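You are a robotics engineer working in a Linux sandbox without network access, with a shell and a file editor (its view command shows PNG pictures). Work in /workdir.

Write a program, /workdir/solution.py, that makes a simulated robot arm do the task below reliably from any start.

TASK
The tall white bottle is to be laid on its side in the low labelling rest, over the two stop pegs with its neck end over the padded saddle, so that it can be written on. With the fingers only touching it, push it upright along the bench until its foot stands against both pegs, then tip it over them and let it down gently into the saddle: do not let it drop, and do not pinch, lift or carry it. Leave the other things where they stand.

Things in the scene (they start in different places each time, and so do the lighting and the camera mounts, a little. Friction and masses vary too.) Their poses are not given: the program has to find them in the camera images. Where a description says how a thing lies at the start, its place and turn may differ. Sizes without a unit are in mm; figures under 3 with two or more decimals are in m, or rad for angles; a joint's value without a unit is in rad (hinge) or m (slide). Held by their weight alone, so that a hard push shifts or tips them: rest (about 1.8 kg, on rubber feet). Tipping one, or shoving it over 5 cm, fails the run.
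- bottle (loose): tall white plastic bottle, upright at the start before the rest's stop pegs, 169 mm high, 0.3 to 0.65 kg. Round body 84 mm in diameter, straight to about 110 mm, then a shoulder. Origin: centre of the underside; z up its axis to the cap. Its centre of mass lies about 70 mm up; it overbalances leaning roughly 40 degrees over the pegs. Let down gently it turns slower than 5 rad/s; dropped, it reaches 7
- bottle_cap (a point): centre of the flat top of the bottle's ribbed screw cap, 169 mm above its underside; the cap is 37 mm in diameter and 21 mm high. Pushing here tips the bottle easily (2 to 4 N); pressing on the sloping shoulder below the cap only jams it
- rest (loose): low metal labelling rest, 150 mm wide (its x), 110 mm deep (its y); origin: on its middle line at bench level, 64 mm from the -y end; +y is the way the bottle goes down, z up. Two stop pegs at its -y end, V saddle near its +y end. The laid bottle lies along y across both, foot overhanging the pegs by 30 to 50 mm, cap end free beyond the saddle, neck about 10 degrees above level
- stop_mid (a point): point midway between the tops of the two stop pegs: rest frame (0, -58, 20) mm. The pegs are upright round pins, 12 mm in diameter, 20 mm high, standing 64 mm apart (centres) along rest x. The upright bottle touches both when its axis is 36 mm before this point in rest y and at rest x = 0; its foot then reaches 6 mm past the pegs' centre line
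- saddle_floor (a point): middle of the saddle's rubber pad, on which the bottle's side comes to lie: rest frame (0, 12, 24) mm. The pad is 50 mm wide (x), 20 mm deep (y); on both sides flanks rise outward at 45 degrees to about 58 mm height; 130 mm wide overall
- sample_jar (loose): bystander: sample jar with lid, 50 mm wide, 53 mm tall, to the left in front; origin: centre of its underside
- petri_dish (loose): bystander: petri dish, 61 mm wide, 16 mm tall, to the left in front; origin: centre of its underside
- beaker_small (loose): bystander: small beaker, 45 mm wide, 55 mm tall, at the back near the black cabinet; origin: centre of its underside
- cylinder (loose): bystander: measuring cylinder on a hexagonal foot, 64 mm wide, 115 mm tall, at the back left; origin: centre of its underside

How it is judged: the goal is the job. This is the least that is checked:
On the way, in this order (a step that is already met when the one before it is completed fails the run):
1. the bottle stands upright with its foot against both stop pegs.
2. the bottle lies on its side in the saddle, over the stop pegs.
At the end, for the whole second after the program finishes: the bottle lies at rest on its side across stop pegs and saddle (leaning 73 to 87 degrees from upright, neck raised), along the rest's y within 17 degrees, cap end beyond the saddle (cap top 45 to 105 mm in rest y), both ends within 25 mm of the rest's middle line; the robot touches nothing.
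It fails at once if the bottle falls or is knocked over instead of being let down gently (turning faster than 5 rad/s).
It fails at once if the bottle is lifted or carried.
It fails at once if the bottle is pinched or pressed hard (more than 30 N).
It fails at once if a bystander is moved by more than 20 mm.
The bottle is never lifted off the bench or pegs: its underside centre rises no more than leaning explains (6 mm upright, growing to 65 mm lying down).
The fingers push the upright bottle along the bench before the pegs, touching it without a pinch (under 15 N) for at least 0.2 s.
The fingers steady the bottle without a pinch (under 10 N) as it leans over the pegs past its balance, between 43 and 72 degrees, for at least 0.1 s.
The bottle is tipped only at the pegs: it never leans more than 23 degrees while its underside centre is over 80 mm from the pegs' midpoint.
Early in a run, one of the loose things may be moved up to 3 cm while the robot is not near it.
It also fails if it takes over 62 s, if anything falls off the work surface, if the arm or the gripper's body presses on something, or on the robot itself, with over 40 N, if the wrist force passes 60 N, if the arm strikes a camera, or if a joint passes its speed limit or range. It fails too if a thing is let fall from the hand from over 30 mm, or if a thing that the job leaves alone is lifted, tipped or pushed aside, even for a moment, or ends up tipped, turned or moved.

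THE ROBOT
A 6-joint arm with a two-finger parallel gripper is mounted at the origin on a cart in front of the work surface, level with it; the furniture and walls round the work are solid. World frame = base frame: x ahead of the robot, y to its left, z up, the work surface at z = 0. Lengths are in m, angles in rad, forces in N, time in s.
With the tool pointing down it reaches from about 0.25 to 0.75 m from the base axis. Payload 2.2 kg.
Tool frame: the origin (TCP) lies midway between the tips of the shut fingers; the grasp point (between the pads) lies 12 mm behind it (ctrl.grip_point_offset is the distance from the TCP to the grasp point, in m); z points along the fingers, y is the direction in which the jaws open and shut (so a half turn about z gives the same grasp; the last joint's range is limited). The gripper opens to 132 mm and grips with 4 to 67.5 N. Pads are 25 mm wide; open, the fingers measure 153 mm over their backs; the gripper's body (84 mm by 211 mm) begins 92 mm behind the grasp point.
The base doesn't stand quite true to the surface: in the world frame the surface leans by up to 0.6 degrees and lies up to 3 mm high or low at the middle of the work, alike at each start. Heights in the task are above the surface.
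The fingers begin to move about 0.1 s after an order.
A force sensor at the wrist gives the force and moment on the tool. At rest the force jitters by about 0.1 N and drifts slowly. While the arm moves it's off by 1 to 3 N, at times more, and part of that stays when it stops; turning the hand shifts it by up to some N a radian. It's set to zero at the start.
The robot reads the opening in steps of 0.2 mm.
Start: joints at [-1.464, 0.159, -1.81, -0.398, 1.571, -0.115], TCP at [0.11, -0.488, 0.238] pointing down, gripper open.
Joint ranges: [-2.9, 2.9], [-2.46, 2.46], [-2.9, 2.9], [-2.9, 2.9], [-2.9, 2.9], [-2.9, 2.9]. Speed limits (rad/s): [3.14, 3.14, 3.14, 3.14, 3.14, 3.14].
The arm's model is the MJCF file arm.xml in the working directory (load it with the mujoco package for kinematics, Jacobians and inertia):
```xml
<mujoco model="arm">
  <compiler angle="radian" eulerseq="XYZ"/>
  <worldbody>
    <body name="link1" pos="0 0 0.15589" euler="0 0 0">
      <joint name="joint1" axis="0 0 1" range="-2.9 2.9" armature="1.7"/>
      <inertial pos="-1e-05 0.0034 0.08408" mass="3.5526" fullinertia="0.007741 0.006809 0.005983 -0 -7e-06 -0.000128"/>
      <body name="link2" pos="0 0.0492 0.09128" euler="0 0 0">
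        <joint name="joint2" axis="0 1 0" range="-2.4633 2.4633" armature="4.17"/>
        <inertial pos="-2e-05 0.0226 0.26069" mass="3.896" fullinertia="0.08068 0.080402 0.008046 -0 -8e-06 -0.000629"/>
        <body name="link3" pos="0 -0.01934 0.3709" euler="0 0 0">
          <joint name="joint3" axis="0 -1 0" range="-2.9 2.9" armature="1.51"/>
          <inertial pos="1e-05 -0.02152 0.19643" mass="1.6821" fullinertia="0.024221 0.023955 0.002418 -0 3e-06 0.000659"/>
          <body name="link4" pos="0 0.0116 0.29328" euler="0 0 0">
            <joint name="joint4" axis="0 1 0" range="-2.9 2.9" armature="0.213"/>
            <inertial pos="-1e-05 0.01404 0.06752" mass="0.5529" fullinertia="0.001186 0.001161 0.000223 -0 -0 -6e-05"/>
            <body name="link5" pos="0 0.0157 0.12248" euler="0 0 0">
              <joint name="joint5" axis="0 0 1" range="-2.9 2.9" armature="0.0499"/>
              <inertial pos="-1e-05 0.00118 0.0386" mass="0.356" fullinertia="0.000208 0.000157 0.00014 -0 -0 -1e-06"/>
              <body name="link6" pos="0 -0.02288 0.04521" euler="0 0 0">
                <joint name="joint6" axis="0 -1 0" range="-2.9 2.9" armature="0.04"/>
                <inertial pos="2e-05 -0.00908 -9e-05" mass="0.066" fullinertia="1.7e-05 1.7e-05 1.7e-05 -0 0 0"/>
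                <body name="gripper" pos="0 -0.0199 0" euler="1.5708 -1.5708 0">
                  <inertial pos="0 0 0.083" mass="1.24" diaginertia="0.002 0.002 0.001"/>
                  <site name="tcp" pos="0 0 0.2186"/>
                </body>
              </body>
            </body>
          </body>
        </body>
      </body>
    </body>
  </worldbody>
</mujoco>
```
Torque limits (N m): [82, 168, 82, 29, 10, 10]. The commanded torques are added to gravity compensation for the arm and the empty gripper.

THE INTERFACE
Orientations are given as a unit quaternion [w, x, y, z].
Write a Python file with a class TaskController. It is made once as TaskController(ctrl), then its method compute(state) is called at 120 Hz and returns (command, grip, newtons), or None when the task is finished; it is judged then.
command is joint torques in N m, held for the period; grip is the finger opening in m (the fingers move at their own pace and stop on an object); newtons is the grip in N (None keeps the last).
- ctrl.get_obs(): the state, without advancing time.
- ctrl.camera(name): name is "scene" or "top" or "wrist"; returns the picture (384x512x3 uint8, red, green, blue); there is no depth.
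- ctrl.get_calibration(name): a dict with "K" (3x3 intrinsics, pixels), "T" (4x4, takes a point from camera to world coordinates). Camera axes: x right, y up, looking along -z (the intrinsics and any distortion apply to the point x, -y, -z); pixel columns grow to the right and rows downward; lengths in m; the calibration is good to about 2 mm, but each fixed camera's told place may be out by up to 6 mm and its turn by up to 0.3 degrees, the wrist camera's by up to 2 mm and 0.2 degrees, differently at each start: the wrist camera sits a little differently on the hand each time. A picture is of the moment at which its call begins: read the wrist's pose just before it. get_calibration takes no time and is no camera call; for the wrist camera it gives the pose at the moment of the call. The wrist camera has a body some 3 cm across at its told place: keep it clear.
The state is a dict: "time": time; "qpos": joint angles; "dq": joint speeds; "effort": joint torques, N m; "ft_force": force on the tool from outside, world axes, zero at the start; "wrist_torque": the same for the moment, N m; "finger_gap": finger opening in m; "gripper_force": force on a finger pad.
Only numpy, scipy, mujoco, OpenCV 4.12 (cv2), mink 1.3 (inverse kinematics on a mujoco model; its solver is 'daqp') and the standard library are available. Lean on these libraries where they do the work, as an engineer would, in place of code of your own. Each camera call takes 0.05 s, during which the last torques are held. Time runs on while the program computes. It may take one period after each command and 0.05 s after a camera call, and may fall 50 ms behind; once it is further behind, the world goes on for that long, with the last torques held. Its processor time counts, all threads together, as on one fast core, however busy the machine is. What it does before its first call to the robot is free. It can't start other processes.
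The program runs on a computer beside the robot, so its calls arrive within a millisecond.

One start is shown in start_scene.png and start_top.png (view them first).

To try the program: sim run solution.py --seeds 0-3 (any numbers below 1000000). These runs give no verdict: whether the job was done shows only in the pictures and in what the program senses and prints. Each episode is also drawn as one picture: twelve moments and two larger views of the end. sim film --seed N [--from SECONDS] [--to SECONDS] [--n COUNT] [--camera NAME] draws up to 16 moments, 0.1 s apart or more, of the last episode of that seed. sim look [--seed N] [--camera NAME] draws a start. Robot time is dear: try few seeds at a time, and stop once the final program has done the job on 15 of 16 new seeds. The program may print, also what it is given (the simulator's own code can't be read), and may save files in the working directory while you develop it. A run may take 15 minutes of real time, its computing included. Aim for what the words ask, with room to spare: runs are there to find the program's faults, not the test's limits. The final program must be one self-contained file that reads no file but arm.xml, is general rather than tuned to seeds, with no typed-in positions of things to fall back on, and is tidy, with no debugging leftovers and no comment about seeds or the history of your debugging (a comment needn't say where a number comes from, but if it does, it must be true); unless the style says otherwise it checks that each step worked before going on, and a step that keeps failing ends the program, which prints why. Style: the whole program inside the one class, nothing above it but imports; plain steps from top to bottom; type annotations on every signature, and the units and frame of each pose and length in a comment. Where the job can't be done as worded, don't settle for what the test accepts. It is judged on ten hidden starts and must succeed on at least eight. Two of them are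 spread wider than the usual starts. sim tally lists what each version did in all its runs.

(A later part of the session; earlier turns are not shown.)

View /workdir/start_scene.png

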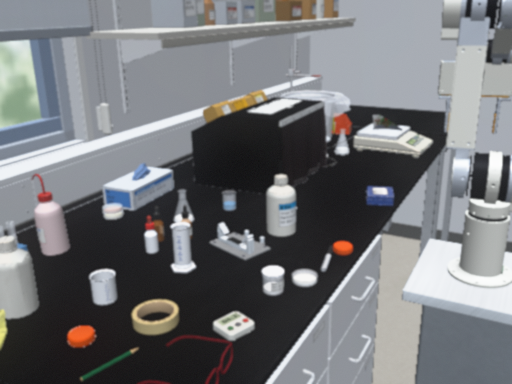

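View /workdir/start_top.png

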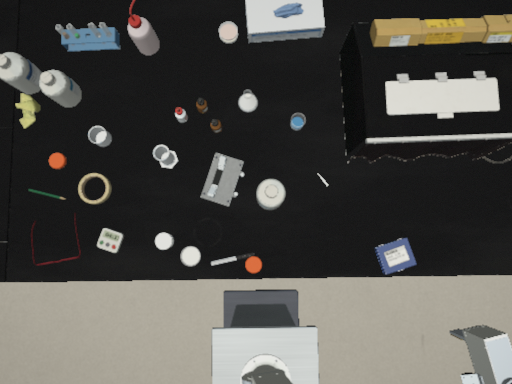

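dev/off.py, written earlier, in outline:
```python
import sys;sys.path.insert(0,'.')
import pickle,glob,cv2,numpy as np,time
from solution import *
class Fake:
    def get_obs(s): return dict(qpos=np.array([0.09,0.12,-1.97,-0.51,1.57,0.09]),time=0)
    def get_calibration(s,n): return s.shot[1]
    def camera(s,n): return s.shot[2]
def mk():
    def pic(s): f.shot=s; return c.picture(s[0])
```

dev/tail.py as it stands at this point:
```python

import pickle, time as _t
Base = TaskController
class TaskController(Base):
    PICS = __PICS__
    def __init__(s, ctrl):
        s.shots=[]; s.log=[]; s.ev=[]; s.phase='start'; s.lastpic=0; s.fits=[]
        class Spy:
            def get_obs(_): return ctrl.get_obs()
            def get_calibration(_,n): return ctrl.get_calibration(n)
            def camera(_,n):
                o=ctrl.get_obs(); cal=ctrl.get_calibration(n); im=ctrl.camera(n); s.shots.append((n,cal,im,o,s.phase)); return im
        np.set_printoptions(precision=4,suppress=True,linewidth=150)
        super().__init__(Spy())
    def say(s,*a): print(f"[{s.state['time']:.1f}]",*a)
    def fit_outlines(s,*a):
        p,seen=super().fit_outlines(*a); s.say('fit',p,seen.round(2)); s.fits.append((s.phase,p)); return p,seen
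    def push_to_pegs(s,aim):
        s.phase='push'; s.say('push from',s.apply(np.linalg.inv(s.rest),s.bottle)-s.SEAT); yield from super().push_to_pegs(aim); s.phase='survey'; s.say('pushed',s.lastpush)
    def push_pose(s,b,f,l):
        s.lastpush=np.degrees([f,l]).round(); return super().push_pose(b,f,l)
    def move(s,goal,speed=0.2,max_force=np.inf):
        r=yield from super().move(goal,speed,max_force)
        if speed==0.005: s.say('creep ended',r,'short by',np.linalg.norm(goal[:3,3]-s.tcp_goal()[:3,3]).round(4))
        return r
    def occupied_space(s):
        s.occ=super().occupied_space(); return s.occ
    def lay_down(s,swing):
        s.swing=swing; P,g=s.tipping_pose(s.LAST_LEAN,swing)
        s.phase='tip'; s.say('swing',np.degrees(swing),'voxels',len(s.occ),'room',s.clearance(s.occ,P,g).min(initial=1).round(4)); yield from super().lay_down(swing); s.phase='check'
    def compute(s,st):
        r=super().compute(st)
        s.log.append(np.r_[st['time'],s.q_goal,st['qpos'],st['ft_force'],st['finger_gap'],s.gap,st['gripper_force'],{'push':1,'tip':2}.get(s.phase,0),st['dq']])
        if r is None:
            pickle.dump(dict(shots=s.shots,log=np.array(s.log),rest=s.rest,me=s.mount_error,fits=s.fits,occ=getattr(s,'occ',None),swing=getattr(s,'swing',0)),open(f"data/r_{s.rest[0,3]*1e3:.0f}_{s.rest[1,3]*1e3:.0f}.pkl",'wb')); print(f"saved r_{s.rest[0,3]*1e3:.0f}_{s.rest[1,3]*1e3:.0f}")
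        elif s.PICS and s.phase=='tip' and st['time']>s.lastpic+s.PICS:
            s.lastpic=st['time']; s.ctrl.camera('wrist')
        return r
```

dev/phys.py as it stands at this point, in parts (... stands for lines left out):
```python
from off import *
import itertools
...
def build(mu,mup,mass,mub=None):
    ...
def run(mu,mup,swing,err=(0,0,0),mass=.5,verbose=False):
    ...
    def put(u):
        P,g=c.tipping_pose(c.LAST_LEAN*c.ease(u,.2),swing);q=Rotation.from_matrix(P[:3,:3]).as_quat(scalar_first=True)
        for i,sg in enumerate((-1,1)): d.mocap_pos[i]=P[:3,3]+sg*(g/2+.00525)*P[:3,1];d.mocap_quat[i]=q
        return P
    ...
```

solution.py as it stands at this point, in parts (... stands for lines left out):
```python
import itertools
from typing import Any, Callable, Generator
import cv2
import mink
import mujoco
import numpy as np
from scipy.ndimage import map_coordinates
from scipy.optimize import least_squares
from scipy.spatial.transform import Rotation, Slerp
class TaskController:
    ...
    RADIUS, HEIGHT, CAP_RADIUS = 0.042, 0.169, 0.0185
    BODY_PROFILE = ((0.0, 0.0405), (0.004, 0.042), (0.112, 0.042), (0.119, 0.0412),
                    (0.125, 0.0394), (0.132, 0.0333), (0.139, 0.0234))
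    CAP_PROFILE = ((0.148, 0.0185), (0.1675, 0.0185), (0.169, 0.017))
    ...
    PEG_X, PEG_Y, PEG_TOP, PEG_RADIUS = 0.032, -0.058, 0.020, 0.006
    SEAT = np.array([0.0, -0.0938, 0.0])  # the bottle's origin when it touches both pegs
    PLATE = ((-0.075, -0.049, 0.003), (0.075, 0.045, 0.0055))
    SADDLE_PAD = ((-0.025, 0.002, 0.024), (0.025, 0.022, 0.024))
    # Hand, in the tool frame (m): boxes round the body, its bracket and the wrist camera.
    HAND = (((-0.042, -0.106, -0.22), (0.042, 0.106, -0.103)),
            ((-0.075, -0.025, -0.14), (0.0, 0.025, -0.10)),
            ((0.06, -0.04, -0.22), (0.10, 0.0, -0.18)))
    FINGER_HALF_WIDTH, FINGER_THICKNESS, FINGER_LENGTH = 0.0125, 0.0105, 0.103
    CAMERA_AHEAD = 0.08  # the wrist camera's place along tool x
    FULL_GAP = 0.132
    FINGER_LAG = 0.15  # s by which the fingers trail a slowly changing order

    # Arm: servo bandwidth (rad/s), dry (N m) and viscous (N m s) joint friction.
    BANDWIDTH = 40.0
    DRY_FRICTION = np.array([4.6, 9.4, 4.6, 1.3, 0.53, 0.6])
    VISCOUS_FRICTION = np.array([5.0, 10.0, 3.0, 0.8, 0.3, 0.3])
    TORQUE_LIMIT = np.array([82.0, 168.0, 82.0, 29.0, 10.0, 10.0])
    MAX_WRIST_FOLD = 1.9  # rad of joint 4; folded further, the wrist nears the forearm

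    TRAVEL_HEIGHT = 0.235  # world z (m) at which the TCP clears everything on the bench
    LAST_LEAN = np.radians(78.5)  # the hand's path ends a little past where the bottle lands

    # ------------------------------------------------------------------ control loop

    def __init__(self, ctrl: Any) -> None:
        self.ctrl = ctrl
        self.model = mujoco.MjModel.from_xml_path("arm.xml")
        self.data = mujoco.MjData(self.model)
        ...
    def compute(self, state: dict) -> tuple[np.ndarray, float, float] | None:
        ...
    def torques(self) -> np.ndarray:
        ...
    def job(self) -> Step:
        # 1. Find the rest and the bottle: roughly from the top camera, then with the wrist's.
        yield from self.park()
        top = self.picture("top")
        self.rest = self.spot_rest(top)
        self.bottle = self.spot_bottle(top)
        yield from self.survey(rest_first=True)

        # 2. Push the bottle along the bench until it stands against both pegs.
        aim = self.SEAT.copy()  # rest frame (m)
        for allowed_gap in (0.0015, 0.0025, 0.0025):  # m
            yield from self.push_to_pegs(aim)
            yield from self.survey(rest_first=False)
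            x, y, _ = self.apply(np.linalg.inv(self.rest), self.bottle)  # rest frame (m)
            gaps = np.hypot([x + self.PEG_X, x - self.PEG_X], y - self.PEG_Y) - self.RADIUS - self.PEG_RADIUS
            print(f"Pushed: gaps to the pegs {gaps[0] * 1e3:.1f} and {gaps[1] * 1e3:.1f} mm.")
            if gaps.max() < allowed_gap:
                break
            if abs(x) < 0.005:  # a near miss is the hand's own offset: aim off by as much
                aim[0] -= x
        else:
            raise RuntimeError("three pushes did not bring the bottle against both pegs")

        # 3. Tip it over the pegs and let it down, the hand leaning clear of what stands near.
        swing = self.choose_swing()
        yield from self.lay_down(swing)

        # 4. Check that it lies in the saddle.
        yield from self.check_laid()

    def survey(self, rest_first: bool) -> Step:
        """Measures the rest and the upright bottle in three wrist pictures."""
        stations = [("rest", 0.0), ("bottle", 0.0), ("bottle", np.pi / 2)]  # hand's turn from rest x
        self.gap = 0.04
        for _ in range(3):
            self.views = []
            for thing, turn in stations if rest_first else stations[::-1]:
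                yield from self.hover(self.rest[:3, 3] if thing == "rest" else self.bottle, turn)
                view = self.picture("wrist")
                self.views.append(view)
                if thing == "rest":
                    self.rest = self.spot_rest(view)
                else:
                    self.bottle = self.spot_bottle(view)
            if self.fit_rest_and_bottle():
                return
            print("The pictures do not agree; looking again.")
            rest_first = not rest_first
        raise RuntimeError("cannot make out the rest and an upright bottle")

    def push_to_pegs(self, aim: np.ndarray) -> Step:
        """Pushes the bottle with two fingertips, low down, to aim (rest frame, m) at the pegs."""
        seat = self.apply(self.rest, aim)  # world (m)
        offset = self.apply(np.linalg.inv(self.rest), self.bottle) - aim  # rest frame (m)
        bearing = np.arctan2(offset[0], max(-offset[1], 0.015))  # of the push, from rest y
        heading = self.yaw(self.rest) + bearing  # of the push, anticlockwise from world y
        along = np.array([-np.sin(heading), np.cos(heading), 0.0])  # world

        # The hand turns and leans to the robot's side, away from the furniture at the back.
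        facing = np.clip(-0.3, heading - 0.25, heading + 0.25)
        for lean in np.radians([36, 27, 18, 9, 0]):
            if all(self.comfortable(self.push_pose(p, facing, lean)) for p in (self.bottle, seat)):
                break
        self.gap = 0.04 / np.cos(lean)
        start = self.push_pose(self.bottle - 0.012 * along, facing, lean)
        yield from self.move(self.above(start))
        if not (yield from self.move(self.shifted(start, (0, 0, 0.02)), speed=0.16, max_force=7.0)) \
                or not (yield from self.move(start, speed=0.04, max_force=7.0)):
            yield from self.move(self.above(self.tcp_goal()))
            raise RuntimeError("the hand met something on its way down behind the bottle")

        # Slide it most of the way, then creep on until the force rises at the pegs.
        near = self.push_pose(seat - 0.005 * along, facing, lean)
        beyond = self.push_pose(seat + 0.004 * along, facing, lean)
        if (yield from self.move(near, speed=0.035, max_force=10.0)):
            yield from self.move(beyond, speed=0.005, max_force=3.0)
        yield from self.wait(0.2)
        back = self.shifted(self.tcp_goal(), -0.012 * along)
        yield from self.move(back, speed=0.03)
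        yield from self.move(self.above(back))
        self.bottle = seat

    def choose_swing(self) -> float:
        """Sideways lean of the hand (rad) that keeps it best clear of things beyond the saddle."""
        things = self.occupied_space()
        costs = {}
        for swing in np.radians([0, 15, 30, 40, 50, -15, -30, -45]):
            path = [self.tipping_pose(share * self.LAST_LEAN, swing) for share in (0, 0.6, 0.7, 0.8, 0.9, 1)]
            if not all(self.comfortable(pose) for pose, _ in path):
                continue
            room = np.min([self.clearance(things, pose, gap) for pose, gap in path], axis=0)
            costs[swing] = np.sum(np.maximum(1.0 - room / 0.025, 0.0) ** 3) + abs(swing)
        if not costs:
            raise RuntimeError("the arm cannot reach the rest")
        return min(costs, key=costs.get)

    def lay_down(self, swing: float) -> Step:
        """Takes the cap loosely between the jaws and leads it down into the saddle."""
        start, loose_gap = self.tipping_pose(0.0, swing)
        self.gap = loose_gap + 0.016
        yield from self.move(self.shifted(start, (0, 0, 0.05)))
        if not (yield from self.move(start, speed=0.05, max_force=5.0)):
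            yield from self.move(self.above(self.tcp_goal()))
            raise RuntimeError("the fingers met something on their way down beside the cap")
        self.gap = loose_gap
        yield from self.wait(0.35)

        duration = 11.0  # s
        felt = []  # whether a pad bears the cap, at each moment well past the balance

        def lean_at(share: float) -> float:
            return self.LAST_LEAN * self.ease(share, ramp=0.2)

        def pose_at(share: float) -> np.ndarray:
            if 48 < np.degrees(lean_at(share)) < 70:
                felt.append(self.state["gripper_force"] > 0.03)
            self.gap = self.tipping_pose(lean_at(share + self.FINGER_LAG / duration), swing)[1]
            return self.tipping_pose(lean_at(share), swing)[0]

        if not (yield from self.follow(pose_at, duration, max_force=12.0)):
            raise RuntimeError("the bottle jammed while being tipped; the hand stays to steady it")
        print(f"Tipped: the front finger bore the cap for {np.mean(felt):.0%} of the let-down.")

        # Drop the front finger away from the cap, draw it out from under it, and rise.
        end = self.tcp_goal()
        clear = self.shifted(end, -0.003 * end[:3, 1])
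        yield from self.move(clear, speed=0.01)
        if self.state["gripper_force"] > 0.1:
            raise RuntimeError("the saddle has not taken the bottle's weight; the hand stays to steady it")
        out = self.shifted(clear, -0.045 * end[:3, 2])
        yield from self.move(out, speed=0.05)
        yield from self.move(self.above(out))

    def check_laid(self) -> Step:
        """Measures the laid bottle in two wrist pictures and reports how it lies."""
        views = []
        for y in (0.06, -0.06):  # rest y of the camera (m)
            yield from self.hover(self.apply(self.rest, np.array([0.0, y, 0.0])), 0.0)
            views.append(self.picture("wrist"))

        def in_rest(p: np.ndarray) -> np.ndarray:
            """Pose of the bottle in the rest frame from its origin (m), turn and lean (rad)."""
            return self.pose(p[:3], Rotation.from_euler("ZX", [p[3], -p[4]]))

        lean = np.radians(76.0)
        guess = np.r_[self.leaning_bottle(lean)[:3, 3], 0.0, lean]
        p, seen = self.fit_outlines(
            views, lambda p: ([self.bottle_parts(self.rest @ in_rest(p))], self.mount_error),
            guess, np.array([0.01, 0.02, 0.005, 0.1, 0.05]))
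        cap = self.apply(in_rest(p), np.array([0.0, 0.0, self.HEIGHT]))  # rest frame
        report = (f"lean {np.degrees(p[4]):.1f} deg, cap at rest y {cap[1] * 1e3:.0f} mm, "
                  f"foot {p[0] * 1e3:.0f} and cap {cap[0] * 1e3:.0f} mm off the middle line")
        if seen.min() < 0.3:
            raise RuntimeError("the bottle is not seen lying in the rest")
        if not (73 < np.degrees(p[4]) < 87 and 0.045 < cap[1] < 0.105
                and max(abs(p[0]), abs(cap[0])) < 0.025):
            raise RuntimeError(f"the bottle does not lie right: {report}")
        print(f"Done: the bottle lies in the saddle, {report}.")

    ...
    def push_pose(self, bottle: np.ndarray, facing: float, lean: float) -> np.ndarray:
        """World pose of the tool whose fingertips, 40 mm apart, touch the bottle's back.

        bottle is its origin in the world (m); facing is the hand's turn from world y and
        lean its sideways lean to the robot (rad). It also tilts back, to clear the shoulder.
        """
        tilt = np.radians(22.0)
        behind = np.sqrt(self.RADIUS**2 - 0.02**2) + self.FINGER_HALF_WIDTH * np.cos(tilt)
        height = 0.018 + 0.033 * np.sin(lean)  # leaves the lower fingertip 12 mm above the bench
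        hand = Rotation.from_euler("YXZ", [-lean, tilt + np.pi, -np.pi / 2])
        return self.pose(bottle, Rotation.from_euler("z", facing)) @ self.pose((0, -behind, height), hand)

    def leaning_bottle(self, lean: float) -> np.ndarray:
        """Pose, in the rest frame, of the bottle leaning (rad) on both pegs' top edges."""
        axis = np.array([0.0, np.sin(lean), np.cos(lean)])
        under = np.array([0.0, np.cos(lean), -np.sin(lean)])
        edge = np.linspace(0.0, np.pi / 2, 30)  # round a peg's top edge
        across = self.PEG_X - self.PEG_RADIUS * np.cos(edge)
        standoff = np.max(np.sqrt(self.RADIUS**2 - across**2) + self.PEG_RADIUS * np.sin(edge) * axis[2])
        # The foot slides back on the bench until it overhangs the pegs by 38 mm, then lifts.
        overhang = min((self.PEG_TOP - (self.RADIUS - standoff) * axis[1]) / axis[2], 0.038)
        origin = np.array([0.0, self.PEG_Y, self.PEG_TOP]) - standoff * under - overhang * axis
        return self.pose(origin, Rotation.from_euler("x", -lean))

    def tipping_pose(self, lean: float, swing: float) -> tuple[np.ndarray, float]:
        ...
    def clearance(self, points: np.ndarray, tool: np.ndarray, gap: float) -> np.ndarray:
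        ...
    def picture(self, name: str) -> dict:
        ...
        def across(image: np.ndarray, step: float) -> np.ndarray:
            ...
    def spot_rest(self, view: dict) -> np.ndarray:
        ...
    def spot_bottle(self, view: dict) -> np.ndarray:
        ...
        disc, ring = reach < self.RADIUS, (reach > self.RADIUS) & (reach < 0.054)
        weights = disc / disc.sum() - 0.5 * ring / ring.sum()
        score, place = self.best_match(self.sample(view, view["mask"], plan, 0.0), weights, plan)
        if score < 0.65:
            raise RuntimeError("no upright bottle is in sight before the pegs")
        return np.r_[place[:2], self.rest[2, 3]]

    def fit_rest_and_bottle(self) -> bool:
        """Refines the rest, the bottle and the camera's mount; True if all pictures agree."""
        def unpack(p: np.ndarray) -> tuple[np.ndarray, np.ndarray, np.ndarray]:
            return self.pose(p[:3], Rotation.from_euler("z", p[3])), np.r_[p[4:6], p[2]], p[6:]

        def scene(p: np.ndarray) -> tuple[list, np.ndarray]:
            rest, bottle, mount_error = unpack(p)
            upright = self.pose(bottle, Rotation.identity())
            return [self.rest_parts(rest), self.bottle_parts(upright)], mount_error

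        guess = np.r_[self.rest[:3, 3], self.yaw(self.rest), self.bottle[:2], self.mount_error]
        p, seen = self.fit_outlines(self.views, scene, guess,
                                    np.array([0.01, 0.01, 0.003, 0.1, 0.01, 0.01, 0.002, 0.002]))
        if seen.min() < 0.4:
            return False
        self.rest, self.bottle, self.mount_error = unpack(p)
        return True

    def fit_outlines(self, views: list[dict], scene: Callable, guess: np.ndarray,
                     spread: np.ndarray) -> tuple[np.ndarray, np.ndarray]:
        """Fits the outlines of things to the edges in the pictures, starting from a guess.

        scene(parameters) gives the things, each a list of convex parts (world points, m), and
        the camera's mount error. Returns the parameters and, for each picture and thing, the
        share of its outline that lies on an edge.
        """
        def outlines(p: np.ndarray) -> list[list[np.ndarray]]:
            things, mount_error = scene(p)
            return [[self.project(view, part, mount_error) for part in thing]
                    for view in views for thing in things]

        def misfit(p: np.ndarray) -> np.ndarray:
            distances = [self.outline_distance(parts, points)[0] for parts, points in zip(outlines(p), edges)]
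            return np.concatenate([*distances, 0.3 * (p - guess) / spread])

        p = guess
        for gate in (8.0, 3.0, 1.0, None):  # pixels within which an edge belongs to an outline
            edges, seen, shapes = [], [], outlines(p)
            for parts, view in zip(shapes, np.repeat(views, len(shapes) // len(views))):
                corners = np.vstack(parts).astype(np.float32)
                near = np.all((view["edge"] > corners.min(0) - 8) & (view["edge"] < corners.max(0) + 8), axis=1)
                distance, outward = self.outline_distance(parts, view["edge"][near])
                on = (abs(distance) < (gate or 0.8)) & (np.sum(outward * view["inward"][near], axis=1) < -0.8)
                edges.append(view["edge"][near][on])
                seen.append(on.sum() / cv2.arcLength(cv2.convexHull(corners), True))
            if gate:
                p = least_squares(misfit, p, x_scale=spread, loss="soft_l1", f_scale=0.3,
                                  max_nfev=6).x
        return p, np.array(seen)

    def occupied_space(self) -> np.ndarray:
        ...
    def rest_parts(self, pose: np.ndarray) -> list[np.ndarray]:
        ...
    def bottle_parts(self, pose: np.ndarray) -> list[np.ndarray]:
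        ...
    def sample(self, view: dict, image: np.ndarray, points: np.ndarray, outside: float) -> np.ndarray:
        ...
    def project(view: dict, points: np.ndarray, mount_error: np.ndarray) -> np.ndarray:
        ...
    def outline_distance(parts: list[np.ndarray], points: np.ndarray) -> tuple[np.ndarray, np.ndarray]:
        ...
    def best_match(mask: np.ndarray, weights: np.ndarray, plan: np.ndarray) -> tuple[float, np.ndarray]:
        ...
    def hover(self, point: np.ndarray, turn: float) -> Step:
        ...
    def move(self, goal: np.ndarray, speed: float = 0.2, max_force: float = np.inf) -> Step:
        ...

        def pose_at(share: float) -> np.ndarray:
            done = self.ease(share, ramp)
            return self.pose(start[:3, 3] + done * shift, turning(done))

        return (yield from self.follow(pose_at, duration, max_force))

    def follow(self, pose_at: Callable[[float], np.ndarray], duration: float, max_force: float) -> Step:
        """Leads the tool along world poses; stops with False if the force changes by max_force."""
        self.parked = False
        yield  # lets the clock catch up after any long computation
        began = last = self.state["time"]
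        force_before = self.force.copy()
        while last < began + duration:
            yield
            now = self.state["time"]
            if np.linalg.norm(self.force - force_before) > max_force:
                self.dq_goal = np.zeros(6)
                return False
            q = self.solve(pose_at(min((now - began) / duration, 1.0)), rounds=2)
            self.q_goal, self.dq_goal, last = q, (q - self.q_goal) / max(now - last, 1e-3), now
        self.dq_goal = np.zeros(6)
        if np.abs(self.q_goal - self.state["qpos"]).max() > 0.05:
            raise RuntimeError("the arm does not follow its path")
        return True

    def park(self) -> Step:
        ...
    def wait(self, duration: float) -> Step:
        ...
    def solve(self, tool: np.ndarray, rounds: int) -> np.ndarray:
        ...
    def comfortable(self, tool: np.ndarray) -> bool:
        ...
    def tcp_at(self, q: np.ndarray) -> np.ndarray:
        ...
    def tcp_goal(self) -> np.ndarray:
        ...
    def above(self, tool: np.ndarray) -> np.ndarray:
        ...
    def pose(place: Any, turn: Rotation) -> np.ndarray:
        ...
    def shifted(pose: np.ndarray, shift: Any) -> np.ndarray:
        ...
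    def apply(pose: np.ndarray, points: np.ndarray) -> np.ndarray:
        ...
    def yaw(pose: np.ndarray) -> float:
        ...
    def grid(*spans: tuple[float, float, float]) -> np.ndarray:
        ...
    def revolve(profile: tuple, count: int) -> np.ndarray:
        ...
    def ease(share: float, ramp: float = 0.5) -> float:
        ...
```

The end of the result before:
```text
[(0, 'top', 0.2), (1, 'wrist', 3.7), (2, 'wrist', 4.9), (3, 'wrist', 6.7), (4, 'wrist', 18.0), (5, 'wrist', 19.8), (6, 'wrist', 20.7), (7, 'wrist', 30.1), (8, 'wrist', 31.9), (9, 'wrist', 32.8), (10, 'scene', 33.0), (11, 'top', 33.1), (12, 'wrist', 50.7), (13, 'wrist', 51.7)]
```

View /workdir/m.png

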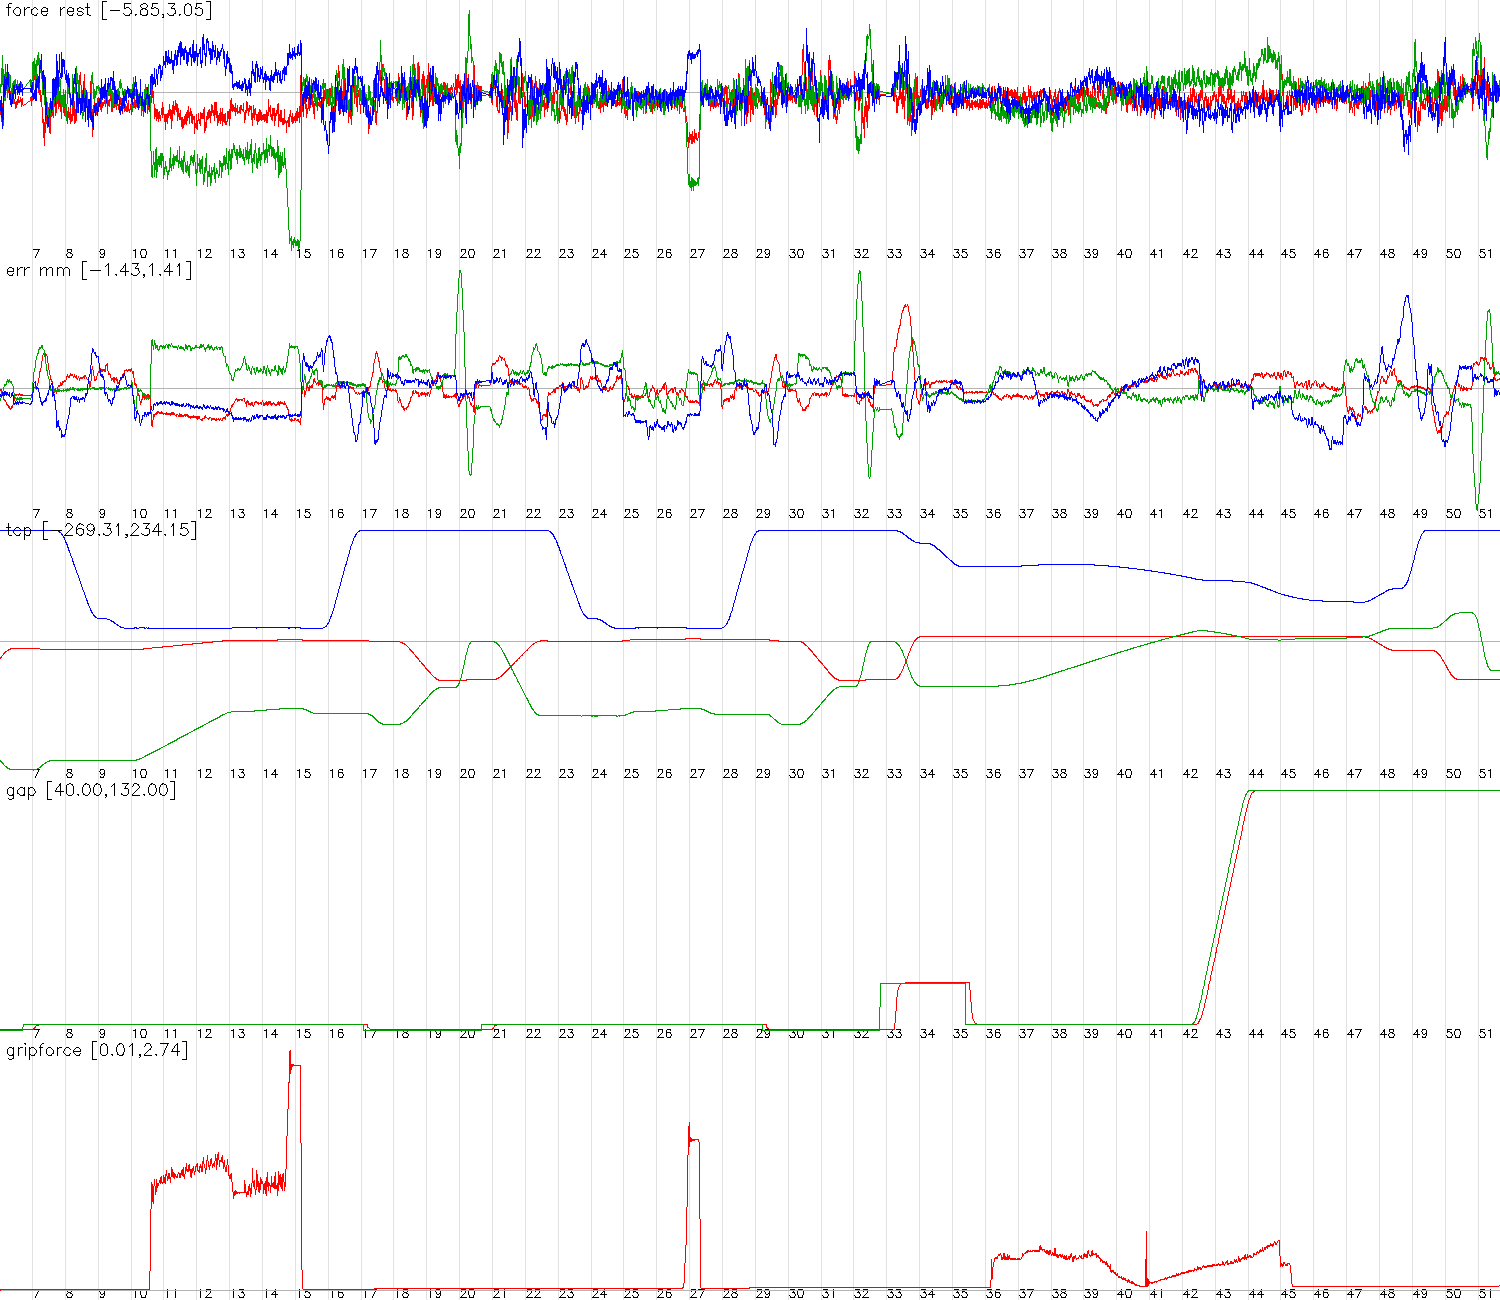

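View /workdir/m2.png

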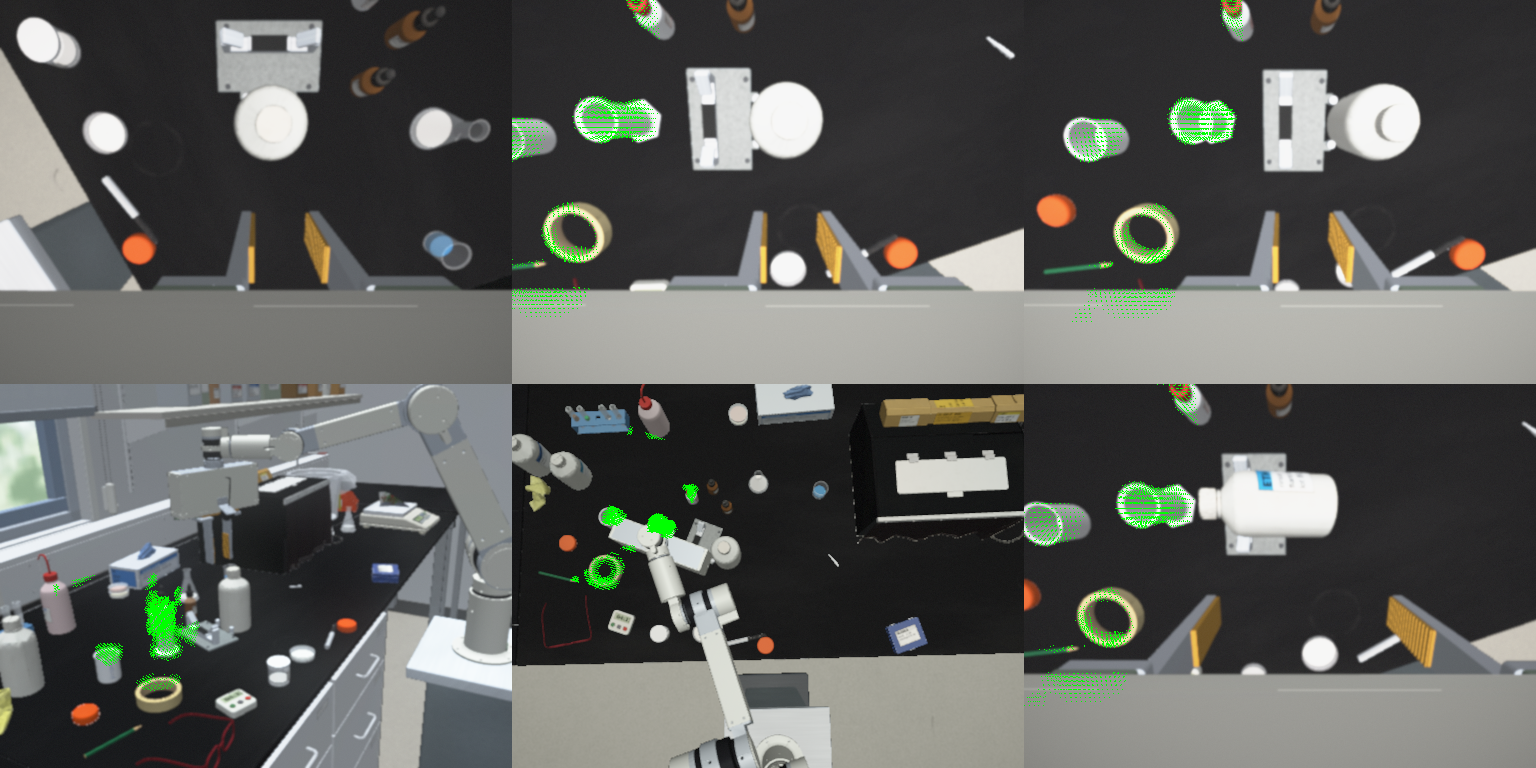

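```bash
cd /workdir; cat > dev/tilt.py <<'E'
from off import *
for f,groups in (('r_517_177',[(1,2,3),(4,5,6)]),('r_656_229',[(1,2,3),(4,5,6),(7,8,9)]),('r_607_19',[(1,2,3),(4,5,6)])):
    D=pickle.load(open(f'data/{f}.pkl','rb'));c,pic=mk()
    for gi,G in enumerate(groups):
        p=D['fits'][gi][1];V=[pic(D['shots'][i]) for i in G]
        R=c.pose(p[:3],Rotation.from_euler('z',p[3]));b=c.apply(np.linalg.inv(R),np.r_[p[4:6],p[2]])
        def scene(p):
            R=c.pose(p[:3],Rotation.from_euler('XYZ',[p[8],p[9],p[3]]))
            return [c.rest_parts(R),c.bottle_parts(R@c.pose((p[4],p[5],0),Rotation.identity()))],p[6:8]
        g,seen=c.fit_outlines(V,scene,np.r_[p[:4],b[:2],p[6:8],0,0],np.array([.01,.01,.003,.1,.01,.01,.002,.002,.01,.01]))
        print(f,g[:4],'bottle',(g[4:6]-c.SEAT[:2])*1e3,'mount',g[6:8]*1e3,'tilt',np.degrees(g[8:]))
D=pickle.load(open(f'data/r_656_229.pkl','rb'));c,pic=mk();c.rest=D['rest'];c.mount_error=D['me']
for G in ((8,9),(12,13)):
    V=[pic(D['shots'][i]) for i in G]
    def scene(p): return [[c.apply(c.rest,c.revolve(pr,40)+[p[0],p[1],0]) for pr in (((0,.028),(.006,.028)),((0,p[2]),(.115,p[2])),((.112,p[3]),(.115,p[3])))]],c.mount_error
    g=np.array([-.003,.12,.021,.024])
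    for k in range(3): g,seen=c.fit_outlines(V,scene,g,np.array([.02,.02,.003,.003]))
    print('cyl',g,seen)
pts=c.apply(c.rest,np.vstack([c.revolve(tuple((z,g[2]) for z in np.arange(0,.115,.002)),60),c.revolve(((.115,g[3]),),60)])+[g[0],g[1],0])
c.q_goal=D['shots'][9][3]['qpos']
for sw in (0,30,40,45,50,55,60,-30,-45):
    r=[c.clearance(pts,*c.tipping_pose(np.radians(l),np.radians(sw))).min()*1e3 for l in (50,60,70,75,78.5)]
    print(sw,np.round(r,1),[c.solve(c.tipping_pose(np.radians(l),np.radians(sw))[0],12)[3:5].round(2) for l in (0,45,78)])
E
python dev/tilt.py
```

```text
r_517_177 [ 0.5164  0.1772  0.0017 -0.3903] bottle [ 12.8088 -65.9473] mount [0.222  0.1363] tilt [ 0.2002 -0.2816]
r_517_177 [ 0.5165  0.1767  0.0012 -0.3901] bottle [-1.0069 -0.7663] mount [0.3913 0.2931] tilt [-0.0376 -0.1294]
r_656_229 [ 0.6559  0.2295  0.0023 -0.3832] bottle [-17.6975 -95.5495] mount [ 0.5934 -2.7368] tilt [ 0.3137 -0.1932]
r_656_229 [ 0.6559  0.2291  0.0017 -0.3821] bottle [-1.3381 -1.1288] mount [ 0.8472 -2.7011] tilt [0.2796 0.0024]
r_656_229 [ 0.6558  0.2292  0.0017 -0.3819] bottle [-1.2536 -0.9984] mount [ 0.7739 -2.7746] tilt [ 0.3636 -0.068 ]
r_607_19 [0.608  0.019  0.0001 0.1222] bottle [ -15.9843 -111.9425] mount [0.1811 0.0013] tilt [ 0.3863 -0.084 ]
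r_607_19 [0.608  0.019  0.0001 0.1221] bottle [ -15.9852 -111.9759] mount [ 0.1624 -0.0266] tilt [ 0.3903 -0.0786]
cyl [0.0003 0.1209 0.0207 0.0245] [0.9112 0.8289]
cyl [0.0002 0.1207 0.0206 0.0243] [0.8836 0.9253]
0 [26.1  9.8  0.   0.   0. ] [array([-0.49,  1.57]), array([0.96, 1.11]), array([0.44, 1.18])]
30 [30.  10.   0.   0.8  0.9] [array([-1.38,  1.27]), array([-0.22,  0.74]), array([-0.57,  0.82])]
40 [32.9 11.2  7.5  8.2  6.4] [array([-1.69,  1.16]), array([-0.59,  0.63]), array([-0.91,  0.7 ])]
45 [33.2 12.1 11.3 10.4  8.4] [array([-1.84,  1.1 ]), array([-0.81,  0.57]), array([-1.1 ,  0.65])]
50 [33.5 13.4 13.3 12.2 10. ] [array([-1.99,  1.05]), array([-1.04,  0.53]), array([-1.3,  0.6])]
55 [33.8 14.8 14.9 13.7 11.4] [array([-2.14,  0.99]), array([-1.28,  0.49]), array([-1.5 ,  0.56])]
60 [34.3 16.4 16.2 14.8 12.4] [array([-2.27,  0.94]), array([-1.53,  0.46]), array([-1.7 ,  0.53])]
-30 [29.7 10.   0.   0.4  0.5] [array([0.45, 1.78]), array([1.13, 1.47]), array([1.06, 1.52])]
-45 [33.1 12.  11.1 10.2  8.2] [array([1.14, 1.86]), array([1.18, 1.6 ]), array([1.13, 1.65])]
```

```bash
cd /workdir; python - <<'E'
s=open('solution.py').read()
def rep(a,b):
    global s
    assert s.count(a)==1,(s.count(a),a); s=s.replace(a,b)
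def between(a,b,new):
    global s
    i=s.index(a);j=s.index(b,i);s=s[:i]+new+s[j:]
rep("MAX_WRIST_FOLD = 1.9","MAX_WRIST_FOLD = 2.1")
rep('''    LAST_LEAN = np.radians(78.5)  # the hand's path ends a little past where the bottle lands
''','''    LAID_LEAN = np.radians(76.0)  # the bottle's lean from upright when it lies in the saddle
''')
rep("swing = self.choose_swing()","swing = yield from self.choose_swing()")
between("    def survey(","    def push_to_pegs",'''    def survey(self, rest_first: bool) -> Step:
        """Measures the rest and the upright bottle in three wrist pictures.

        One is taken with the hand turned, which shows up the error of the camera's mount.
        """
        stations = ["rest", "bottle", "turned"] if rest_first else ["turned", "bottle", "rest"]
        self.gap = 0.04
        for _ in range(3):
            self.views = []
            for station in stations:
                between = (2 * self.apply(self.rest, self.SEAT) + self.bottle) / 3  # world (m)
                point = {"rest": self.rest[:3, 3], "bottle": self.bottle, "turned": between}[station]
                yield from self.hover(point, turn=1.05 if station == "turned" else 0.0)
                self.views.append(self.picture("wrist"))
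                if station == "rest":
                    self.rest = self.spot_rest(self.views[-1])
                if station == "bottle":
                    self.bottle = self.spot_bottle(self.views[-1])
            if self.fit_rest_and_bottle():
                return
            print("The pictures do not agree; looking again.")
        raise RuntimeError("cannot make out the rest and an upright bottle")

''')
rep("seat + 0.004 * along","seat + 0.006 * along")
rep("near = self.push_pose(seat - 0.005 * along","near = self.push_pose(seat - 0.004 * along")
rep("speed=0.005, max_force=3.0","speed=0.005, max_force=4.5")
between("    def choose_swing","        costs = {}",'''    def choose_swing(self) -> Step:
        """Finds the hand's sideways lean (rad) that best clears the things beyond the saddle."""
        yield from self.hover(self.apply(self.rest, np.array([-0.03, 0.16, 0.0])), turn=0.0)
        self.views.append(self.picture("wrist"))
        things = self.occupied_space()
''')
rep("[0, 15, 30, 40, 50, -15, -30, -45]","[0, 15, 30, 42, 52, -15, -30, -42, -52]")
rep("share * self.LAST_LEAN","share * self.LAID_LEAN")
between("        duration = 11.0","        out = self.shifted",'''        duration = 11.0  # s
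        last_lean = self.LAID_LEAN + np.radians(5.0)  # the path runs on in case it lands late
        felt = []  # whether a pad bears the cap, for each period since well past the balance
        lean = 0.0

        def pose_at(share: float) -> np.ndarray:
            nonlocal lean
            lean, ahead = (last_lean * self.ease(s, ramp=0.2) for s in (share, share + self.FINGER_LAG / duration))
            self.gap = self.tipping_pose(ahead, swing)[1]
            if lean > np.radians(48.0):
                felt.append(self.state["gripper_force"] > self.TOUCH)
            return self.tipping_pose(lean, swing)[0]

        def landed() -> bool:
            return lean > self.LAID_LEAN - np.radians(3.0) and not any(felt[-15:])

        if not (yield from self.follow(pose_at, duration, max_force=12.0, until=landed)):
            raise RuntimeError("the bottle jammed while being tipped; the hand stays to steady it")
        print(f"Tipped: the front finger bore the cap for {np.mean(felt[:-15]):.0%} of the let-down.")

        # Ease the front finger off the cap, draw it out from under it, and rise.
        end = self.tcp_goal()
        clear = self.shifted(end, -0.002 * end[:3, 1])
        yield from self.move(clear, speed=0.01)
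        if self.state["gripper_force"] > self.TOUCH:
            raise RuntimeError("the saddle has not taken the bottle's weight; the hand stays to steady it")
''')
rep('''    FINGER_LAG = 0.15''','''    TOUCH = 0.03  # N on a pad that shows contact
    FINGER_LAG = 0.15''')
rep('''np.array([0.0, y, 0.0])), 0.0)''','''np.array([0.0, y, 0.0])), turn=0.0)''')
rep('''        lean = np.radians(76.0)
        guess = np.r_[self.leaning_bottle(lean)[:3, 3], 0.0, lean]
''','''        guess = np.r_[self.leaning_bottle(self.LAID_LEAN)[:3, 3], 0.0, self.LAID_LEAN]
''')
between("        tilt = np.radians(22.0)","    def leaning_bottle",'''        behind = np.sqrt(self.RADIUS**2 - 0.02**2)  # from the bottle's axis to the tips' front corners
        height = 0.022 + 0.03 * np.sin(lean)  # leaves the lower fingertip 12 mm above the bench
        hand = Rotation.from_euler("YXZ", [-lean, np.radians(22.0) + np.pi, -np.pi / 2])
        corners = self.pose(bottle, Rotation.from_euler("z", facing)) @ self.pose((0, -behind, height), hand)
        return self.shifted(corners, -self.FINGER_HALF_WIDTH * corners[:3, 0])

''')
between("    def fit_rest_and_bottle","    def fit_outlines",'''    def fit_rest_and_bottle(self) -> bool:
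        """Refines the rest, the bottle and the camera's mount; True if all pictures agree."""
        def unpack(p: np.ndarray) -> tuple[np.ndarray, np.ndarray, np.ndarray]:
            """World poses of the rest and of the bottle on the same bench, and the mount error."""
            rest = self.pose(p[:3], Rotation.from_euler("XYZ", p[3:6]))
            return rest, rest @ self.pose((*p[6:8], 0.0), Rotation.identity()), p[8:]

        def scene(p: np.ndarray) -> tuple[list, np.ndarray]:
            rest, bottle, mount_error = unpack(p)
            return [self.rest_parts(rest), self.bottle_parts(bottle)], mount_error

        place = self.apply(np.linalg.inv(self.rest), self.bottle)  # rest frame (m)
        guess = np.r_[self.rest[:3, 3], 0.0, 0.0, self.yaw(self.rest), place[:2], self.mount_error]
        spread = np.array([0.01, 0.01, 0.003, 0.005, 0.005, 0.1, 0.01, 0.01, 0.002, 0.002])
        p, seen = self.fit_outlines(self.views, scene, guess, spread)
        if seen.min() < 0.55:
            return False
        self.rest, bottle, self.mount_error = unpack(p)
        self.bottle = bottle[:3, 3]
        return True

''')
rep('''    def follow(self, pose_at: Callable[[float], np.ndarray], duration: float, max_force: float) -> Step:
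        """Leads the tool along world poses; stops with False if the force changes by max_force."""''','''    def follow(self, pose_at: Callable[[float], np.ndarray], duration: float, max_force: float,
               until: Callable[[], bool] | None = None) -> Step:
        """Leads the tool along world poses; stops with False if the force changes by max_force."""''')
rep("while last < began + duration:","while last < began + duration and not (until and until()):")
open('solution.py','w').write(s)
t=open('dev/tail.py').read()
t=t.replace("s.LAST_LEAN","s.LAID_LEAN")
open('dev/tail.py','w').write(t)
E
sed -i 's/c.LAST_LEAN\*c.ease/1.38*c.ease/' dev/phys.py
cat > dev/mc.py <<'E'
from off import *
c,pic=mk();rng=np.random.default_rng(0)
cab=np.vstack([c.grid((.665,.666,1),(-.45,-.267,.004),(0,.26,.005)).reshape(-1,3),c.grid((.665,.8,.004),(-.268,-.267,1),(0,.26,.005)).reshape(-1,3)])
q0=c.q_goal.copy()
def push(rest,off):
    c.rest=rest;b=c.apply(rest,c.SEAT+off);seat=c.apply(rest,c.SEAT);h=c.yaw(rest)+np.arctan2(off[0],-off[1]);al=np.array([-np.sin(h),np.cos(h),0]);f=np.clip(-.3,h-.25,h+.25)
    ok=False
    for lean in np.radians([36,27,18,9,0]):
        if all(c.comfortable(c.push_pose(p,f,lean)) for p in (b,seat)):ok=True;break
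    P=c.push_pose(b-.012*al,f,lean);g=.04/np.cos(lean)
    qs=np.array([c.solve(c.shifted(p,(0,0,z)),15) for p in (P,c.push_pose(seat,f,lean)) for z in (0,.1,.2)])
    return b,np.degrees(h),np.degrees(lean),ok,c.clearance(cab,P,g).min()*1e3,np.abs(qs).max(0)
b=push(c.pose((.608,.019,0),Rotation.from_euler('z',.122)),np.array([-.016,-.112,0]));print('35',b)
for w in (1,1.4):
    res=[]
    for i in range(250):
        u=rng.uniform(-1,1,5)*w
        r=push(c.pose((.58+.08*u[0],.12+.11*u[1],0),Rotation.from_euler('z',-.15+.29*u[2])),np.array([.022*u[3],-.08-.035*u[4],0]));res.append(r)
    cl=np.array([r[4] for r in res]);print(w,'hit',np.mean(cl<1),'<10',np.mean(cl<10),'notok',np.mean([not r[3] for r in res]),'qmax',np.max([r[5] for r in res],0))
    for r in res:
        if r[4]<10 or not r[3] or r[5][2]>2.6: print('  ',r[0],round(r[1]),r[2].round(),r[3],r[4].round(1),r[5].round(2))
# finger clearances to the bottle along the tipping path
c.rest=np.eye(4)
zz=np.arange(0,.147,.001);pr=np.array(c.BODY_PROFILE+((.147,.017),));body=c.revolve(tuple(zip(zz,np.interp(zz,*pr.T))),120);cap=c.revolve(tuple((z,.0185) for z in np.arange(.148,.1691,.001)),120)
for sw in (0,30,52):
    o=[]
    for l in (0,30,45,48,50,52,55,60,70,76,81):
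        P,g=c.tipping_pose(np.radians(l),np.radians(sw));B=np.linalg.inv(P)@c.leaning_bottle(np.radians(min(l,76)));r=[]
        for pts,lo,hi in((body,g/2,g/2+.0105),(cap,g/2,g/2+.0105),(body,-g/2-.0105,-g/2)):
            p=c.apply(B,pts);r.append(np.linalg.norm(p-np.clip(p,(-.0125,lo,-.1),(.0125,hi,0)),axis=1).min()*1e3)
        o.append(r)
    print(sw,'\n',np.array(o).T.round(1))
for l in (0,18,36):
    P=c.push_pose(np.zeros(3),0,np.radians(l));g=.04/np.cos(np.radians(l));p=c.apply(np.linalg.inv(P),np.vstack([body,cap]))
    print(l,[np.linalg.norm(p-np.clip(p,a,b),axis=1).min().round(4) for a,b in c.HAND+(((-.0125,g/2,-.1),(.0125,g/2+.0105,0)),((-.0125,-g/2-.0105,-.1),(.0125,-g/2,0)))],'low',c.apply(P,np.array(list(itertools.product((-.0125,.0125),(-g/2-.0105,g/2+.0105),(0,)))))[:,2].min(),c.apply(P,np.array(list(itertools.product(*zip(*c.HAND[0])))))[:,2].min())
E
python dev/mc.py
```

```text
35 (array([ 0.6172, -0.1872,  0.    ]), np.float64(-1.1400172535599364), np.float64(36.0), True, np.float64(31.46420097702632), array([0.7064, 1.0267, 2.1176, 2.0555, 2.1772, 2.0001]))
1 hit 0.016 <10 0.036 notok 0.0 qmax [0.8179 1.0657 2.6338 2.0975 2.2814 2.4462]
   [ 0.6945 -0.15    0.    ] 17 36.0 True 0.0 [0.6  1.05 1.83 1.61 2.25 2.23]
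   [ 0.6492 -0.1774  0.    ] 0 36.0 True 5.7 [0.66 1.04 2.   1.96 2.17 1.97]
   [ 0.6139 -0.1685  0.    ] 14 36.0 True 7.2 [0.7  0.94 2.07 1.74 2.26 2.31]
   [ 0.6218 -0.1576  0.    ] 10 36.0 True 8.6 [0.67 0.97 2.1  1.88 2.24 2.2 ]
   [0.4515 0.0749 0.    ] -40 9.0 True 263.0 [0.31 0.79 2.63 2.06 1.93 1.42]
   [ 0.6405 -0.1207  0.    ] 12 36.0 True 0.0 [0.6  0.98 2.03 1.83 2.23 2.15]
   [ 0.62   -0.1521  0.    ] 16 36.0 True 0.0 [0.67 0.95 2.12 1.81 2.26 2.31]
   [ 0.6561 -0.1222  0.    ] 0 36.0 True 2.3 [0.57 1.04 1.99 1.96 2.12 1.86]
   [ 0.6559 -0.1212  0.    ] 17 36.0 True 0.0 [0.59 0.99 1.91 1.63 2.25 2.23]
   [ 0.6387 -0.125   0.    ] -4 27.0 True 5.9 [0.57 0.95 2.01 1.81 2.06 1.84]
   [ 0.4294 -0.0401  0.    ] -31 18.0 True 217.9 [0.66 0.84 2.63 2.1  2.04 1.96]
1.4 hit 0.064 <10 0.068 notok 0.004 qmax [0.9745 1.4059 2.85   2.85   2.2894 2.5394]
   [0.4274 0.0372 0.    ] -7 9.0 True 237.3 [0.45 0.8  2.61 2.04 1.97 1.73]
   [ 0.6505 -0.1645  0.    ] 22 36.0 True 0.0 [0.65 0.98 1.87 1.45 2.28 2.42]
   [ 0.4045 -0.051   0.    ] -38 9.0 True 237.8 [0.7  0.72 2.64 1.84 1.98 1.88]
   [ 0.3964 -0.0763  0.    ] -54 0.0 True 241.8 [0.75 0.64 2.64 1.67 1.95 1.63]
   [ 0.4107 -0.1344  0.    ] -44 18.0 True 233.2 [0.88 0.85 2.63 2.08 2.04 1.96]
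   [ 0.7203 -0.2217  0.    ] 13 36.0 True 0.0 [0.66 1.13 1.69 1.52 2.25 2.23]
   [ 0.6523 -0.135   0.    ] 27 36.0 True 0.0 [0.61 0.97 1.83 1.36 2.28 2.48]
   [0.3892 0.0739 0.    ] -71 0.0 False 349.5 [0.27 1.41 2.85 2.85 1.86 0.81]
   [ 0.6622 -0.1528  0.    ] 2 36.0 True 0.0 [0.61 1.05 2.   1.98 2.16 1.95]
   [0.372 0.097 0.   ] -34 0.0 True 302.7 [0.34 0.7  2.76 1.84 1.95 1.56]
   [ 0.6196 -0.1386  0.    ] 24 36.0 True 0.0 [0.65 0.93 1.91 1.4  2.28 2.47]
   [ 0.6861 -0.1707  0.    ] 22 36.0 True 0.0 [0.63 1.04 1.81 1.46 2.28 2.4 ]
   [ 0.6854 -0.1655  0.    ] -4 36.0 True 0.0 [0.6  1.07 1.85 1.86 2.11 1.85]
   [ 0.6599 -0.1167  0.    ] -10 36.0 True 8.5 [0.55 1.08 1.96 2.03 2.09 1.8 ]
   [ 0.4187 -0.0518  0.    ] -42 9.0 True 231.4 [0.67 0.75 2.63 1.84 1.98 1.78]
   [ 0.6408 -0.2493  0.    ] 7 36.0 True 0.0 [0.77 1.02 1.96 1.73 2.25 2.24]
   [0.4108 0.0453 0.    ] -34 9.0 True 265.2 [0.45 0.77 2.71 2.   1.97 1.68]
   [ 0.393  -0.0016  0.    ] -35 9.0 True 258.0 [0.6  0.74 2.72 1.95 1.98 1.84]
   [ 0.3873 -0.1011  0.    ] -31 18.0 True 245.4 [0.87 0.82 2.64 2.09 2.06 2.19]
   [0.4153 0.1025 0.    ] -20 9.0 True 289.7 [0.28 0.81 2.7  2.07 1.95 1.55]
   [ 0.677 -0.176  0.   ] -10 36.0 True 0.0 [0.62 1.07 1.84 1.84 2.13 1.88]
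   [0.4343 0.1115 0.    ] -28 9.0 True 282.3 [0.24 0.78 2.64 2.01 1.95 1.51]
   [ 0.6985 -0.1481  0.    ] -9 36.0 True 0.0 [0.56 1.08 1.78 1.81 2.1  1.81]
   [ 0.6657 -0.1488  0.    ] -17 36.0 True 0.0 [0.59 1.07 1.88 1.9  2.11 1.85]
   [0.4293 0.0264 0.    ] -29 9.0 True 233.7 [0.48 0.73 2.61 1.84 1.98 1.76]
   [ 0.4103 -0.0992  0.    ] -19 18.0 True 220.7 [0.82 0.79 2.63 2.04 2.06 2.13]
   [ 0.688  -0.1334  0.    ] 1 36.0 True 0.0 [0.56 1.06 1.85 1.82 2.13 1.88]
   [ 0.6823 -0.1487  0.    ] 22 36.0 True 0.0 [0.61 1.03 1.81 1.46 2.27 2.37]
   [0.4359 0.0833 0.    ] -21 9.0 True 261.8 [0.32 0.78 2.62 1.95 1.96 1.59]
   [ 0.6795 -0.1624  0.    ] 14 36.0 True 0.0 [0.62 1.03 1.9  1.7  2.24 2.2 ]
   [ 0.6651 -0.1389  0.    ] 8 36.0 True 0.0 [0.6  1.02 2.   1.91 2.2  2.06]
   [ 0.6995 -0.2324  0.    ] 5 36.0 True 0.0 [0.68 1.1  1.77 1.68 2.21 2.09]
0 
 [[ 7.7  5.1  4.   3.9  3.1  6.6 11.9 29.4 37.6 24.1 11.8]
 [ 2.5  1.5  1.   1.   1.   8.3 27.1 59.1 87.1 88.  79.1]
 [ 7.7  8.3  8.6  8.6  8.9  9.5 10.5 12.3 16.2 18.6 27.7]]
30 
 [[ 4.5  2.   0.9  0.9  0.5  3.7  8.7 27.6 35.4 21.4  9.1]
 [ 2.5  1.3  0.8  0.8  0.9  8.3 27.1 59.1 87.1 88.  79.1]
 [ 4.5  5.5  6.   6.   6.4  7.3  8.7 11.  15.9 18.6 27.4]]
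52 
 [[ 5.   2.6  1.5  1.5  1.   4.3  9.1 27.9 35.7 21.8  9.5]
 [ 2.5  1.4  0.9  0.9  0.9  8.3 27.1 59.1 87.1 88.  79.1]
 [ 5.   6.   6.5  6.5  6.9  7.7  9.1 11.4 16.1 18.6 27.6]]
0 [np.float64(0.0095), np.float64(0.044), np.float64(0.0506), np.float64(0.0006), np.float64(0.0006)] low 0.012634835164602195 0.09708387767921188
18 [np.float64(0.0172), np.float64(0.045), np.float64(0.0699), np.float64(0.0005), np.float64(0.0007)] low 0.012620636422770032 0.0699237195630267
36 [np.float64(0.0289), np.float64(0.0508), np.float64(0.1051), np.float64(0.0003), np.float64(0.0006)] low 0.01135438435263654 0.038072453871824265
```

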